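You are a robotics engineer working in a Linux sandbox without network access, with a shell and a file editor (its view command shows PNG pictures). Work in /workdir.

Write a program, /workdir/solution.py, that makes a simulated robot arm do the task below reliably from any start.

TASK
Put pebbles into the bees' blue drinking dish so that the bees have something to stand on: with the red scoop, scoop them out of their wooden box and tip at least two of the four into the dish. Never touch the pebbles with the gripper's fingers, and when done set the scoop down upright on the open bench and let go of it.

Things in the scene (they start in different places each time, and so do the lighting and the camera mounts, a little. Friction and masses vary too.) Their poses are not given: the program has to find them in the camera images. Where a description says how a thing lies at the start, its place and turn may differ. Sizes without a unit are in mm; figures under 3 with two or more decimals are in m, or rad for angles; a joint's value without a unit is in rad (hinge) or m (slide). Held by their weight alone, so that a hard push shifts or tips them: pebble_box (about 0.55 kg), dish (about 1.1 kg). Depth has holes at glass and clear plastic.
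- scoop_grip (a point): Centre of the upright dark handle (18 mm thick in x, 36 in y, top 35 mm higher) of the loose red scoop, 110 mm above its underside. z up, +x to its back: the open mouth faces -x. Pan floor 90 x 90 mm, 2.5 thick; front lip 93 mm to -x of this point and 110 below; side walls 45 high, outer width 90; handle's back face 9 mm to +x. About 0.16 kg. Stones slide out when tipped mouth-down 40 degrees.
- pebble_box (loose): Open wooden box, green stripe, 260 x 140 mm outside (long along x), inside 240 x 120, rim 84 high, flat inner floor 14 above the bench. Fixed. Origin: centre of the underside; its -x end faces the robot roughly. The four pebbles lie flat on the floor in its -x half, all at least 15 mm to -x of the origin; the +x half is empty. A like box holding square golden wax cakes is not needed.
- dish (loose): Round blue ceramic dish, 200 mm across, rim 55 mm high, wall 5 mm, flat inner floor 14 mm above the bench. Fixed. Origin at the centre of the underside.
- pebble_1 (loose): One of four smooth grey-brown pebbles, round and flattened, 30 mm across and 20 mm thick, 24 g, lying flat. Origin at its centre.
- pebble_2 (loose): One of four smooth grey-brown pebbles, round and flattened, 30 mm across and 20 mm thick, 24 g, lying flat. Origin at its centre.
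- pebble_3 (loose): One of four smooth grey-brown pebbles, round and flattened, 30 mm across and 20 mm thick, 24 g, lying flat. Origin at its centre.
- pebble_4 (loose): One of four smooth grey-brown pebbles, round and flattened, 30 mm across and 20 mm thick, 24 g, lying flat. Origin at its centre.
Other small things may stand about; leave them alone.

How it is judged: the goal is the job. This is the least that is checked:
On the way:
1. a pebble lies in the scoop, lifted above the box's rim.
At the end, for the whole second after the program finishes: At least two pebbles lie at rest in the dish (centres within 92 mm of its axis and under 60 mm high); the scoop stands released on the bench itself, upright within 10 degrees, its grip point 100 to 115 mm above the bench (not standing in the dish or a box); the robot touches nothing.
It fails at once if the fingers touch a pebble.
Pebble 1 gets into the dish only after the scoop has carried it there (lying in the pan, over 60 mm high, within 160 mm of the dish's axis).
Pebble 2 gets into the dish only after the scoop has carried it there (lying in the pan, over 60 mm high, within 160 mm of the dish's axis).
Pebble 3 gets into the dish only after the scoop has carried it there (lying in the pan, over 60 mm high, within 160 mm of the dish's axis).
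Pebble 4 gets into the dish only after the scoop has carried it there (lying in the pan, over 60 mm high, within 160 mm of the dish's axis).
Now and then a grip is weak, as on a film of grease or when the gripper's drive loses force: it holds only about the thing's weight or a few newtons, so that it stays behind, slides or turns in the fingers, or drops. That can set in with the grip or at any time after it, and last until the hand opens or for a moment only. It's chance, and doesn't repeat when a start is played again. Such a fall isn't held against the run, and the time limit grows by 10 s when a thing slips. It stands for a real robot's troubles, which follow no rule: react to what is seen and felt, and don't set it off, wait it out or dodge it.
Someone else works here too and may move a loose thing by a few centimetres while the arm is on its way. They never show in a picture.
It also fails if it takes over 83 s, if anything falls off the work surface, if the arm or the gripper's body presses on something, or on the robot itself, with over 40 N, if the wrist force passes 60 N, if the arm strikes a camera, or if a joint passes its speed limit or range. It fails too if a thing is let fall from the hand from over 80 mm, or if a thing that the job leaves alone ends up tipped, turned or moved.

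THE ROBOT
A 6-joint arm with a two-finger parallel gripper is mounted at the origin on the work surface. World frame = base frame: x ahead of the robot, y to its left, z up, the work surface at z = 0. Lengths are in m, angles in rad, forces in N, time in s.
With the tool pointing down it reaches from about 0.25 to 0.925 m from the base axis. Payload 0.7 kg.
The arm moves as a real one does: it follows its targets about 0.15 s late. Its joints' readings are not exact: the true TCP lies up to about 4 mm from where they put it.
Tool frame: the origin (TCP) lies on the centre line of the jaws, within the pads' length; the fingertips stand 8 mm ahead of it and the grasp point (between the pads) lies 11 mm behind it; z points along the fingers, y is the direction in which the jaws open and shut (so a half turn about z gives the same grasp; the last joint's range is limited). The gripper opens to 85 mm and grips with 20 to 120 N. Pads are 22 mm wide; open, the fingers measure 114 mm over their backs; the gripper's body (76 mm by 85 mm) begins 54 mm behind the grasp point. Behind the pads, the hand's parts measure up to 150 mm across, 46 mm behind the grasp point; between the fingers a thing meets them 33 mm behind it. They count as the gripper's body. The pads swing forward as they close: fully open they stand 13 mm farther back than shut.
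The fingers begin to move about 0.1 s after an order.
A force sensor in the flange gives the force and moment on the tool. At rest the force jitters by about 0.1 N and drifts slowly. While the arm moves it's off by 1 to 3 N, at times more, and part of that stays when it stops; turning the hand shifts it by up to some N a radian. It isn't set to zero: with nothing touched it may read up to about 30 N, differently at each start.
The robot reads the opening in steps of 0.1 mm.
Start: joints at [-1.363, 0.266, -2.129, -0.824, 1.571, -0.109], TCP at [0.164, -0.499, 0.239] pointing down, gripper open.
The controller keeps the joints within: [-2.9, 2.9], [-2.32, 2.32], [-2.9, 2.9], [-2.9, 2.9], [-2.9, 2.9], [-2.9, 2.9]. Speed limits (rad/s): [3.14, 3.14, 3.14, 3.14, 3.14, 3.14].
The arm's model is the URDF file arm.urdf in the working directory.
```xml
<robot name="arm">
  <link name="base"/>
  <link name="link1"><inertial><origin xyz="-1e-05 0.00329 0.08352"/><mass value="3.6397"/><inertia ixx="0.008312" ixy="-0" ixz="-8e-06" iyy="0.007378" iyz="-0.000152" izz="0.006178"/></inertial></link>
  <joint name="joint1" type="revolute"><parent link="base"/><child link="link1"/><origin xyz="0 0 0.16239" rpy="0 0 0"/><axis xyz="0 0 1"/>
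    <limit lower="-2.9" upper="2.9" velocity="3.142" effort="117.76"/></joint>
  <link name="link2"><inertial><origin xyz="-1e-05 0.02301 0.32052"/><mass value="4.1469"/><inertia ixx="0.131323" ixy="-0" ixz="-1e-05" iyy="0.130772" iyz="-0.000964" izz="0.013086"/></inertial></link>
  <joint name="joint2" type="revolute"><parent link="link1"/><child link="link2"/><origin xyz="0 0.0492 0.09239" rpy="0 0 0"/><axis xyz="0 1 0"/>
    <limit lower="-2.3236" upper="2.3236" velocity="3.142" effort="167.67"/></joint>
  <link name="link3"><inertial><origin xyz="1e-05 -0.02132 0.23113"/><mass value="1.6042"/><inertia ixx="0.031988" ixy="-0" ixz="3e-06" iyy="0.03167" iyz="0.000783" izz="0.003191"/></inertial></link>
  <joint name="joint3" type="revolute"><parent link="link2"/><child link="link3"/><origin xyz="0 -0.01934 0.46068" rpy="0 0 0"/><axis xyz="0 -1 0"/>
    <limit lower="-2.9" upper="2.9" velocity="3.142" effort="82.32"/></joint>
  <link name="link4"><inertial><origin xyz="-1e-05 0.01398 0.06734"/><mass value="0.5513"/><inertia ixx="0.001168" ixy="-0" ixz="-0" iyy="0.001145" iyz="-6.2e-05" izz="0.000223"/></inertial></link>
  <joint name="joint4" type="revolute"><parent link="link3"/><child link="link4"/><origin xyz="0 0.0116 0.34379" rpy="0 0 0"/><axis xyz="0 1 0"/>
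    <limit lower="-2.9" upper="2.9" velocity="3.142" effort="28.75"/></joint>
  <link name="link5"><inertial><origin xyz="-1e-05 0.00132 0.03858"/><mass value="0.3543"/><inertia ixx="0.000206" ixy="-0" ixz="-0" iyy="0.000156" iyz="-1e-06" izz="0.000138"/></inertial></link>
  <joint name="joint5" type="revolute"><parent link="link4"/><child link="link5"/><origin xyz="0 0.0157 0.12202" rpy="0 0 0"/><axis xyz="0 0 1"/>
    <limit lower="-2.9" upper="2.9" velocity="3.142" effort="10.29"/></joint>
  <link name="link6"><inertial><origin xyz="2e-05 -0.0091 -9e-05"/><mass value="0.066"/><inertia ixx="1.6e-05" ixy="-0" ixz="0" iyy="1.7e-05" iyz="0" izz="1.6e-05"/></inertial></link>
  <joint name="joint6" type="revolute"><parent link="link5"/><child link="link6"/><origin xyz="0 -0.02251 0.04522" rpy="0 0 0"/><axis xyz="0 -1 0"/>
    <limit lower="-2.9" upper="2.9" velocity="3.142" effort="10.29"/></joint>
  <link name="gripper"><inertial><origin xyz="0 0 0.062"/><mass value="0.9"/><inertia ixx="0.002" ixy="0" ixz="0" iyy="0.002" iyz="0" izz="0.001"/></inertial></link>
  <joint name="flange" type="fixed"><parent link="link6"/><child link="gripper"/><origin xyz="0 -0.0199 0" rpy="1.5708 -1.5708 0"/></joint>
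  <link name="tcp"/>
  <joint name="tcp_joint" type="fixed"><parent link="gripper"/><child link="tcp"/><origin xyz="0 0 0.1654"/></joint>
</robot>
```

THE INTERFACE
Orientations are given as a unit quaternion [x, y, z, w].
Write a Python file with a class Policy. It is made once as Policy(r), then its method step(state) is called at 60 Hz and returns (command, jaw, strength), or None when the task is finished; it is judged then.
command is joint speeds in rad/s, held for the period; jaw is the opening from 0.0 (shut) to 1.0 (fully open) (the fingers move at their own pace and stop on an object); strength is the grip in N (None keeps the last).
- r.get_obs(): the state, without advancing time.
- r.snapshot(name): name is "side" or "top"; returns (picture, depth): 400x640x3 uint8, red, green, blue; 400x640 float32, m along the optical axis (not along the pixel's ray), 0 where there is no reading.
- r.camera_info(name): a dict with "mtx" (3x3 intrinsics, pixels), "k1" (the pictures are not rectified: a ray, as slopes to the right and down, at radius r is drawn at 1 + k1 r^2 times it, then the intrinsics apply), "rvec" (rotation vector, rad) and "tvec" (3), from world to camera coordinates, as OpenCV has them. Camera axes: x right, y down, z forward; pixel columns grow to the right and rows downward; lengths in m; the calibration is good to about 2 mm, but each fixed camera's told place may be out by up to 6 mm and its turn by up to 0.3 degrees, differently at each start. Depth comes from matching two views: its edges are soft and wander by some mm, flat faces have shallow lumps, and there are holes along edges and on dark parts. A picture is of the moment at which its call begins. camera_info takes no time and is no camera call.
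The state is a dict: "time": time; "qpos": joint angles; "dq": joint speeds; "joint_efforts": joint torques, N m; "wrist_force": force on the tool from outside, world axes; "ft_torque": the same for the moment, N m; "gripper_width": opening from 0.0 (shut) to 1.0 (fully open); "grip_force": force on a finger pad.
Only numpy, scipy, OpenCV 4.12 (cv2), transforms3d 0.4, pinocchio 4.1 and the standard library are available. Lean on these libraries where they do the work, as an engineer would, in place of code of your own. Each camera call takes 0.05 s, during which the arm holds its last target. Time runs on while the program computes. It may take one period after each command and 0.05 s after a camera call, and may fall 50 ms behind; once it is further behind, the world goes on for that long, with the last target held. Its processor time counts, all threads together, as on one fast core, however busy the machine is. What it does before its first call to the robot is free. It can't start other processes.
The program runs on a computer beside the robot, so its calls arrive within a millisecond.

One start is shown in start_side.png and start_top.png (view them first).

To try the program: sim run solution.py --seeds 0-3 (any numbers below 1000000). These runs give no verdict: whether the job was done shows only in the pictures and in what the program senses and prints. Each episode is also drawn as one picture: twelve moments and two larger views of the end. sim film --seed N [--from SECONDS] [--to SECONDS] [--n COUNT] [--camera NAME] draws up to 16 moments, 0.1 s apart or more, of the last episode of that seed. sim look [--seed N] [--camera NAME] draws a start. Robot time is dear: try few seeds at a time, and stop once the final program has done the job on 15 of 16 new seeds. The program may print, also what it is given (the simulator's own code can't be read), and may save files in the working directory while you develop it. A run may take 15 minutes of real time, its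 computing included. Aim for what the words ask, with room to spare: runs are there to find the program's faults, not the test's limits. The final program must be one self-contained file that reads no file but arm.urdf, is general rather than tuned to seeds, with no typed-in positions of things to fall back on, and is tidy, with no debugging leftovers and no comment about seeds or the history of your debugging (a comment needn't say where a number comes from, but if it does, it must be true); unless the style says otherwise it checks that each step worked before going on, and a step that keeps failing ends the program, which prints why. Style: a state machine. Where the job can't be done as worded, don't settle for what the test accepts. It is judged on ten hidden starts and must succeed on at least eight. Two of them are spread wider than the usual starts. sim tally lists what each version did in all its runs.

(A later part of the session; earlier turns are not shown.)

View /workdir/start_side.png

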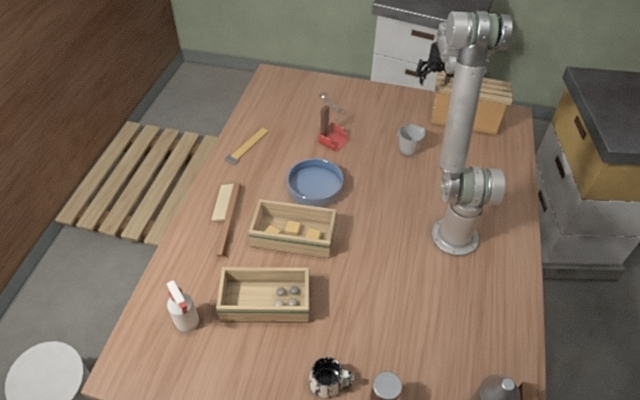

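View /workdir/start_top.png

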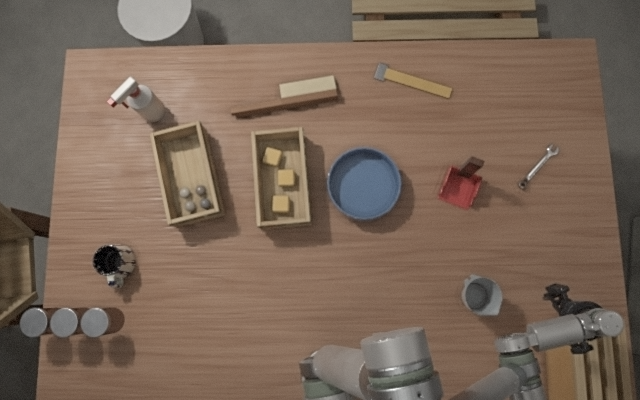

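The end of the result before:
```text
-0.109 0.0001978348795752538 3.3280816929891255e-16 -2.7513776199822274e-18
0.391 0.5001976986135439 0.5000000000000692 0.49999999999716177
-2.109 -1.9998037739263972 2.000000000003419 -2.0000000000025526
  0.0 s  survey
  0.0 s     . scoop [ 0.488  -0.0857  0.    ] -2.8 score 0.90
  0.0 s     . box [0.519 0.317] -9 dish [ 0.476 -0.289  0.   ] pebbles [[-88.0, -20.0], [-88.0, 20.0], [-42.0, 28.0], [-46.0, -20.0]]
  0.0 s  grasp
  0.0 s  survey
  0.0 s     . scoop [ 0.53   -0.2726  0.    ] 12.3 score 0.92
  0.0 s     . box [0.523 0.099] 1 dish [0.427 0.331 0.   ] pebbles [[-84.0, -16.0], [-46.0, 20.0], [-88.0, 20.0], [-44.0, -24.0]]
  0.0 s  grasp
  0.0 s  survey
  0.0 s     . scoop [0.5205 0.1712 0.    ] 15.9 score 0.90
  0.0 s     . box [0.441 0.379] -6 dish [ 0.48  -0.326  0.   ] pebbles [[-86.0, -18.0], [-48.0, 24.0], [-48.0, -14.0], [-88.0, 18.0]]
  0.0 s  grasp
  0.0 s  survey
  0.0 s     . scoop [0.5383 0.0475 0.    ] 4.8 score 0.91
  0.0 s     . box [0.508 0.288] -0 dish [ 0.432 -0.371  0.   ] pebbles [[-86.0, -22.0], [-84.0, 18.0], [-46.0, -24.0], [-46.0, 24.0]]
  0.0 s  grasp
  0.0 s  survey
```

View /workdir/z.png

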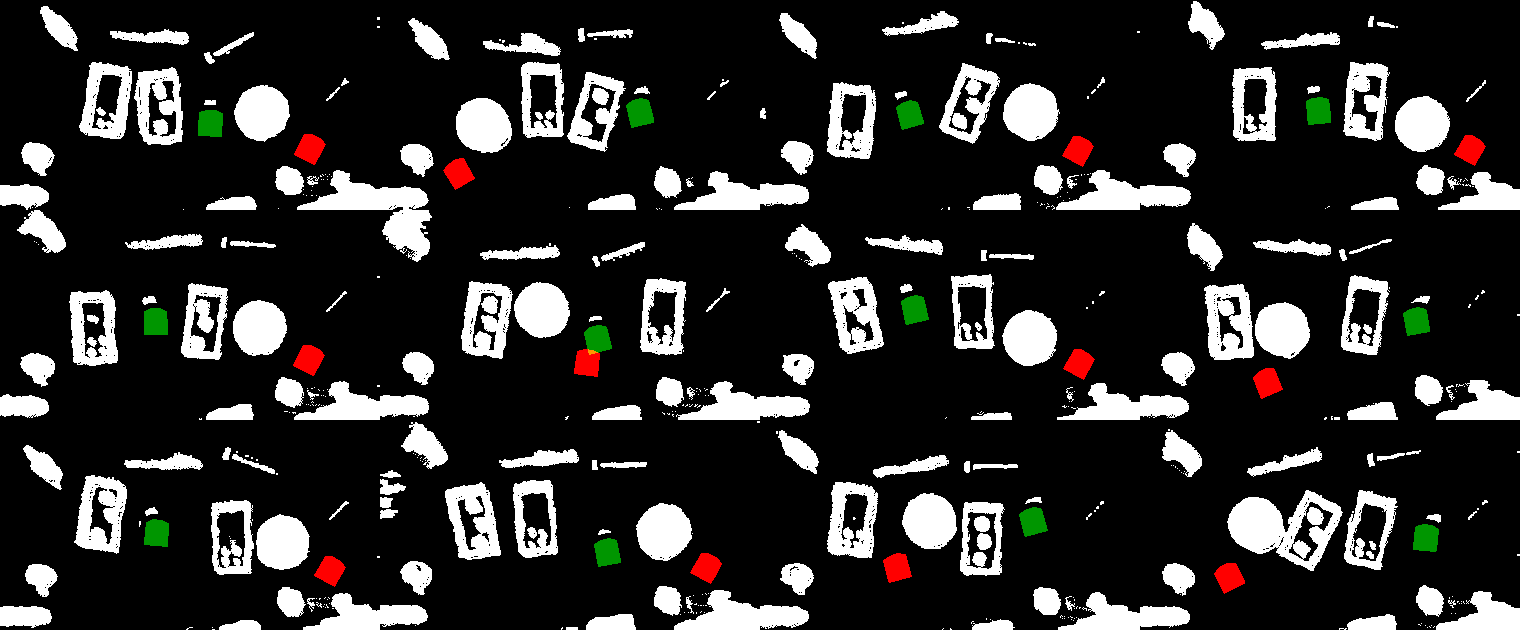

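```bash
cd /workdir; time sim run dev.py --seeds 1-4
```

```text
seed 1: stopped at 65.03 s: the program stopped with an error, or used up its computing time (65.03 s, 0.84 s of it while the program computed)
  peaks (forces smoothed over 0.04 s; joint_speed as a share of its limit): {'wrist_N': 11.24, 'joint_speed': 0.44}
  printed:
    Traceback (most recent call last):
      File "/workdir/dev.py", line 1071, in step
        _pk.dump(dict(rec=np.array(s.rec), pics=s.pics, lines=s.lines, info={n: s.r.camera_info(n) for n in s.cameras}, shift={n: c.shift for n, c in s.cameras.items()}), open(f'/workdir/logs/{key}.pkl', 'wb'))
        ~~~~~~~~^^^^^^^^^^^^^^^^^^^^^^^^^^^^^^^^^^^^^^^^^^^^^^^^^^^^^^^^^^^^^^^^^^^^^^^^^^^^^^^^^^^^^^^^^^^^^^^^^^^^^^^^^^^^^^^^^^^^^^^^^^^^^^^^^^^^^^^^^^^^^^^^^^^^^^^^^^^^^^^^^^^^^^^^^^^^^^^^^^^^^^^^^^^^^^^^^^
    OSError: [Errno 27] File too large
      0.0 s  survey
      0.1 s     . scoop [ 0.5301 -0.2726  0.    ] 12.3 score 0.93
      0.1 s     . box [0.522 0.1  ] 1 dish [0.427 0.331 0.   ] pebbles [[-84.0, -16.0], [-44.0, 20.0], [-86.0, 20.0], [-42.0, -24.0]]
      0.1 s  grasp
      2.4 s     . scoop [ 0.5319 -0.2714  0.    ] 14.2 score 0.90
      3.7 s     . scoop [ 0.531  -0.2739  0.    ] 12.7 score 0.93
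      5.4 s     . hold [-5.8  0.2 -0.3] turn 0.2 score 0.90 w 0.0171 g 78
      6.4 s     . hold [-4.  -0.4 -0.8] turn 0.0 score 0.88 w 0.0171 g 78
      6.4 s  pour
      8.9 s     . dish moved 1.3
      8.9 s     . hold [ 0.1 -0.7  0.1] turn 0.2 score 0.89 w 0.0171 g 78
     14.1 s  count
     16.4 s  0 pebbles seen in the dish
     16.4 s     . hold [-0. -0.  0.] turn 0.0 score 0.89 w 0.0171 g 78
     16.4 s  enter_box
     18.4 s     . box moved 1.0
     18.4 s     . hold [-3.2 -1.6 -0.8] turn 0.3 score 0.93 w 0.0171 g 78
     21.3 s     . touch [-0.0031  0.0011  0.0126]
     21.3 s  sweep
     25.2 s     . left 0.0130
     25.2 s  lift
     25.5 s     . box moved 11.6
     25.5 s     . hold [-1.  -0.1  2.4] turn 0.1 score 0.84 w 0.0171 g 78
     27.2 s     . hold [-7.   0.3  1.9] turn 0.5 score 0.86 w 0.0171 g 78
     28.3 s     . hold [-2.3 -0.7 -0.5] turn 0.1 score 0.89 w 0.0171 g 78
     28.3 s  2 pebbles seen in the scoop
     28.3 s  pour
     29.9 s     . dish moved 2.6
     29.9 s     . hold [ 0.2 -0.3  0.6] turn 0.1 score 0.90 w 0.0171 g 78
     35.1 s  count
     37.4 s  1 pebbles seen in the dish
     37.4 s     . hold [-0.2  0.1  0.6] turn 0.1 score 0.89 w 0.0171 g 78
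     37.4 s  enter_box
     39.4 s     . box moved 1.1
     39.4 s     . hold [-2.  -1.8 -1.1] turn 0.5 score 0.91 w 0.0171 g 78
     42.3 s     . touch [-0.003  -0.0109  0.0123]
     42.3 s  sweep
     46.7 s     . left -0.0000
     46.7 s  lift
     47.0 s     . box moved 5.1
     47.0 s     . hold [-0.4 -0.3  0.4] turn 0.1 score 0.75 w 0.0171 g 78
     48.7 s     . hold [-0.  0. -0.] turn 0.0 score 0.68 w 0.0171 g 78
     49.8 s     . hold [-0.2  0.4  3.3] turn 0.3 score 0.71 w 0.0171 g 78
     49.8 s  3 pebbles seen in the scoop
     49.8 s  pour
     51.4 s     . dish moved 2.3
     51.4 s     . hold [ 1.1 -0.3  0.6] turn 0.2 score 0.71 w 0.0171 g 78
     56.7 s  count
     59.0 s  4 pebbles seen in the dish
     59.0 s     . hold [-0.3  0.1  0.3] turn 0.0 score 0.88 w 0.0171 g 78
     59.0 s  put_down
     59.2 s  lower
     62.1 s  let_go
     63.1 s  find_scoop
     64.9 s     . scoop [0.2808 0.4613 0.    ] 29.4 score 0.91
     64.9 s  done: 4 pebbles are in the dish, the scoop is on the bench
    key 513.330
seed 2: ran (37.43 s, 0.66 s of it while the program computed)
  peaks (forces smoothed over 0.04 s; joint_speed as a share of its limit): {'wrist_N': 11.66, 'joint_speed': 0.45}; upsets: ['scoop was moved 19 mm at 3.1 s']
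  printed:
      0.1 s  survey
      0.2 s     . scoop [0.5204 0.1721 0.    ] 16.3 score 0.91
      0.2 s     . box [0.441 0.378] -6 dish [ 0.481 -0.325  0.   ] pebbles [[-86.0, -18.0], [-46.0, 24.0], [-50.0, -14.0], [-88.0, 18.0]]
      0.2 s  grasp
      3.6 s     . scoop [0.5382 0.1632 0.    ] 14.8 score 0.92
      5.1 s     . scoop [0.5377 0.164  0.    ] 14.9 score 0.91
      6.7 s     . hold [ 0.5  0.4 -0.2] turn 0.2 score 0.89 w 0.0171 g 79
      7.8 s     . hold [1.3 0.6 0.4] turn 0.1 score 0.91 w 0.0171 g 79
      7.8 s  enter_box
      9.2 s     . box moved 0.9
      9.2 s     . hold [4.6 2.4 1.7] turn 0.4 score 0.91 w 0.0171 g 79
     11.9 s     . touch [-0.0033  0.0035  0.0153]
     11.9 s  sweep
     15.9 s     . left 0.0105
     15.9 s  lift
     16.2 s     . box moved 8.4
     16.2 s     . hold [1.5 1.5 2.4] turn 0.1 score 0.73 w 0.0171 g 79
     17.8 s     . hold [2.5 0.4 4.5] turn 0.2 score 0.83 w 0.0170 g 83
     18.8 s     . hold [5.  0.6 1.4] turn 0.0 score 0.89 w 0.0170 g 83
     18.8 s  3 pebbles seen in the scoop
     18.8 s  pour
     21.7 s     . dish moved 2.0
     21.7 s     . hold [-0.1  2.2 -0.3] turn 0.3 score 0.77 w 0.0170 g 83
     26.8 s  count
     29.1 s  3 pebbles seen in the dish
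     29.1 s     . hold [-0.   3.9 -3.6] turn 0.5 score 0.94 w 0.0170 g 83
     29.1 s  put_down
     29.5 s  lower
     32.7 s  let_go
     33.8 s  find_scoop
     36.0 s     . scoop [ 0.3957 -0.5921  0.    ] -28.9 score 0.90
     36.0 s  done: 3 pebbles are in the dish, the scoop is on the bench
    key 513.330
seed 3: ran (50.33 s, 0.75 s of it while the program computed)
  peaks (forces smoothed over 0.04 s; joint_speed as a share of its limit): {'wrist_N': 11.05, 'joint_speed': 0.41}; upsets: ['scoop was moved 25 mm at 2.2 s']
  printed:
      0.1 s  survey
      0.2 s     . scoop [0.5382 0.0478 0.    ] 4.7 score 0.91
      0.2 s     . box [0.507 0.289] -0 dish [ 0.432 -0.37   0.   ] pebbles [[-86.0, -22.0], [-82.0, 20.0], [-46.0, -24.0], [-44.0, 24.0]]
      0.2 s  grasp
      3.4 s     . scoop [0.5253 0.0691 0.    ] 2.3 score 0.86
      4.9 s     . scoop [0.5257 0.0676 0.    ] 5.5 score 0.88
      6.6 s     . hold [-3.4 -0.4 -1.8] turn 0.0 score 0.88 w 0.0171 g 77
      7.7 s     . hold [-1.3  3.1 -0.9] turn 0.1 score 0.90 w 0.0171 g 77
      7.7 s  enter_box
      9.1 s     . box moved 0.4
      9.1 s     . hold [-0.5  1.4 -0.1] turn 0.1 score 0.88 w 0.0171 g 77
     11.9 s     . touch [-0.0031  0.0004  0.0139]
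     11.9 s  sweep
     15.8 s     . left 0.0125
     15.8 s  lift
     16.1 s     . box moved 9.7
     16.1 s     . hold [-0.2  1.4  0.2] turn 0.4 score 0.89 w 0.0171 g 78
     17.8 s     . hold [-3.2  2.7  0.1] turn 0.3 score 0.89 w 0.0171 g 78
     18.8 s     . hold [ 0.4  1.4 -2.3] turn 0.1 score 0.92 w 0.0171 g 78
     18.8 s  0 pebbles seen in the scoop
     18.8 s  lift failed: too few pebbles came up
     18.8 s  count
     20.1 s  0 pebbles seen in the dish
     20.1 s     . hold [-0.4  2.6 -1. ] turn 0.4 score 0.89 w 0.0171 g 78
     20.1 s  enter_box
     21.5 s     . box moved 0.8
     21.5 s     . hold [ 0.1  2.5 -0.6] turn 0.4 score 0.91 w 0.0171 g 78
     24.4 s     . touch [-0.0032 -0.0106  0.0135]
     24.4 s  sweep
     28.7 s     . left 0.0010
     28.7 s  lift
     29.0 s     . box moved 8.7
     29.0 s     . hold [-0.1  0.8 -0.1] turn 0.0 score 0.72 w 0.0171 g 78
     30.7 s     . hold [-0.7  0.5 -0.5] turn 0.0 score 0.76 w 0.0171 g 77
     31.7 s     . hold [-1.   2.9 -1.2] turn 0.2 score 0.86 w 0.0171 g 78
     31.7 s  3 pebbles seen in the scoop
     31.7 s  pour
     34.3 s     . dish moved 0.5
     34.3 s     . hold [ 0.1  3.6 -1.1] turn 0.1 score 0.83 w 0.0171 g 78
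     39.5 s  count
     42.5 s  3 pebbles seen in the dish
     42.5 s     . hold [-1.7  2.7  0.4] turn 0.2 score 0.89 w 0.0171 g 78
     42.5 s  put_down
     42.8 s  lower
     45.8 s  let_go
     46.9 s  find_scoop
     49.0 s     . scoop [0.3715 0.0543 0.    ] 4.6 score 0.93
     49.0 s  done: 3 pebbles are in the dish, the scoop is on the bench
    key 513.330
seed 4: stopped at 57.95 s: the program stopped with an error, or used up its computing time (57.95 s, 0.95 s of it while the program computed)
  peaks (forces smoothed over 0.04 s; joint_speed as a share of its limit): {'wrist_N': 11.5, 'joint_speed': 0.44}
  printed:
    Traceback (most recent call last):
      File "/workdir/dev.py", line 1071, in step
        _pk.dump(dict(rec=np.array(s.rec), pics=s.pics, lines=s.lines, info={n: s.r.camera_info(n) for n in s.cameras}, shift={n: c.shift for n, c in s.cameras.items()}), open(f'/workdir/logs/{key}.pkl', 'wb'))
        ~~~~~~~~^^^^^^^^^^^^^^^^^^^^^^^^^^^^^^^^^^^^^^^^^^^^^^^^^^^^^^^^^^^^^^^^^^^^^^^^^^^^^^^^^^^^^^^^^^^^^^^^^^^^^^^^^^^^^^^^^^^^^^^^^^^^^^^^^^^^^^^^^^^^^^^^^^^^^^^^^^^^^^^^^^^^^^^^^^^^^^^^^^^^^^^^^^^^^^^^^^
    OSError: [Errno 27] File too large
      0.1 s  survey
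      0.2 s     . scoop [0.5335 0.1353 0.    ] 0.3 score 0.92
      0.2 s     . box [0.451 0.369] 2 dish [ 0.458 -0.28   0.   ] pebbles [[-82.0, -22.0], [-46.0, 22.0], [-46.0, -22.0], [-82.0, 20.0]]
      0.2 s  grasp
      3.3 s     . scoop [0.5341 0.133  0.    ] -3.4 score 0.93
      4.7 s     . scoop [0.5344 0.1333 0.    ] -1.6 score 0.93
      6.4 s     . hold [-2.8  0.5 -0.6] turn 0.2 score 0.92 w 0.0171 g 78
      7.5 s     . hold [-2.6  2.9  0.4] turn 0.5 score 0.90 w 0.0171 g 78
      7.5 s  enter_box
      8.9 s     . box moved 1.0
      8.9 s     . hold [-1.1  2.1  0.4] turn 0.4 score 0.92 w 0.0171 g 78
     11.6 s     . touch [-0.0031  0.0004  0.0143]
     11.6 s  sweep
     15.6 s     . left 0.0115
     15.6 s  lift
     15.9 s     . box moved 9.9
     15.9 s     . hold [ 0. -0.  0.] turn 0.0 score 0.84 w 0.0171 g 78
     17.6 s     . hold [-6.4  2.  -1.1] turn 0.5 score 0.83 w 0.0171 g 79
     18.8 s     . hold [-1.8  1.9 -0. ] turn 0.5 score 0.89 w 0.0171 g 79
     18.8 s  1 pebbles seen in the scoop
     18.8 s  lift failed: too few pebbles came up
     18.8 s  count
     20.2 s  0 pebbles seen in the dish
     20.2 s     . hold [-2.6  6.  -0.2] turn 0.6 score 0.94 w 0.0171 g 79
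     20.2 s  enter_box
     21.8 s     . box moved 2.0
     21.8 s     . hold [-0.2  1.6  0.3] turn 0.3 score 0.93 w 0.0171 g 79
     24.5 s     . touch [-0.0032 -0.0045  0.0142]
     24.5 s  sweep
     28.5 s     . left 0.0120
     28.5 s  lift
     28.8 s     . box moved 11.1
     28.8 s     . hold [0.7 0.7 0.9] turn 0.0 score 0.81 w 0.0171 g 79
     30.5 s     . hold [-3.4  7.9  2.7] turn 4.5 score 0.74 w 0.0170 g 82
     30.5 s  lift failed: the scoop has slipped in the fingers
     30.5 s  lower
     32.3 s  let_go
     33.4 s  find_scoop
     35.3 s     . scoop [0.4482 0.3666 0.014 ] 3.7 score 0.77
     35.3 s  grasp
     36.9 s     . scoop [0.4471 0.3659 0.014 ] 8.6 score 0.82
     38.2 s     . scoop [0.4533 0.352  0.014 ] -4.9 score 0.83
     39.8 s     . hold [ 1.8  0.3 -0.8] turn 0.2 score 0.79 w 0.0171 g 78
     40.8 s     . hold [ 1.6  0.5 -0.9] turn 0.1 score 0.75 w 0.0171 g 78
     40.8 s  pour
     43.7 s     . dish moved 3.7
     43.7 s     . hold [-1.6  2.7 -1.5] turn 0.6 score 0.79 w 0.0171 g 78
     48.9 s  count
     51.1 s  2 pebbles seen in the dish
     51.1 s     . hold [-0.4  3.3 -5.1] turn 0.7 score 0.83 w 0.0171 g 79
     51.1 s  put_down
     51.4 s  lower
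     54.8 s  let_go
     55.9 s  find_scoop
     57.9 s     . scoop [ 0.3578 -0.5054  0.    ] -28.9 score 0.93
     57.9 s  done: 2 pebbles are in the dish, the scoop is on the bench
    key 513.330
seed 1 drawn, picture: /workdir/pics/film_21_1.png
seed 2 drawn, picture: /workdir/pics/film_21_2.png
seed 3 drawn, picture: /workdir/pics/film_21_3.png
seed 4 drawn, picture: /workdir/pics/film_21_4.png
4 run

real	3m29.316s
user	0m0.031s
sys	0m0.006s
```

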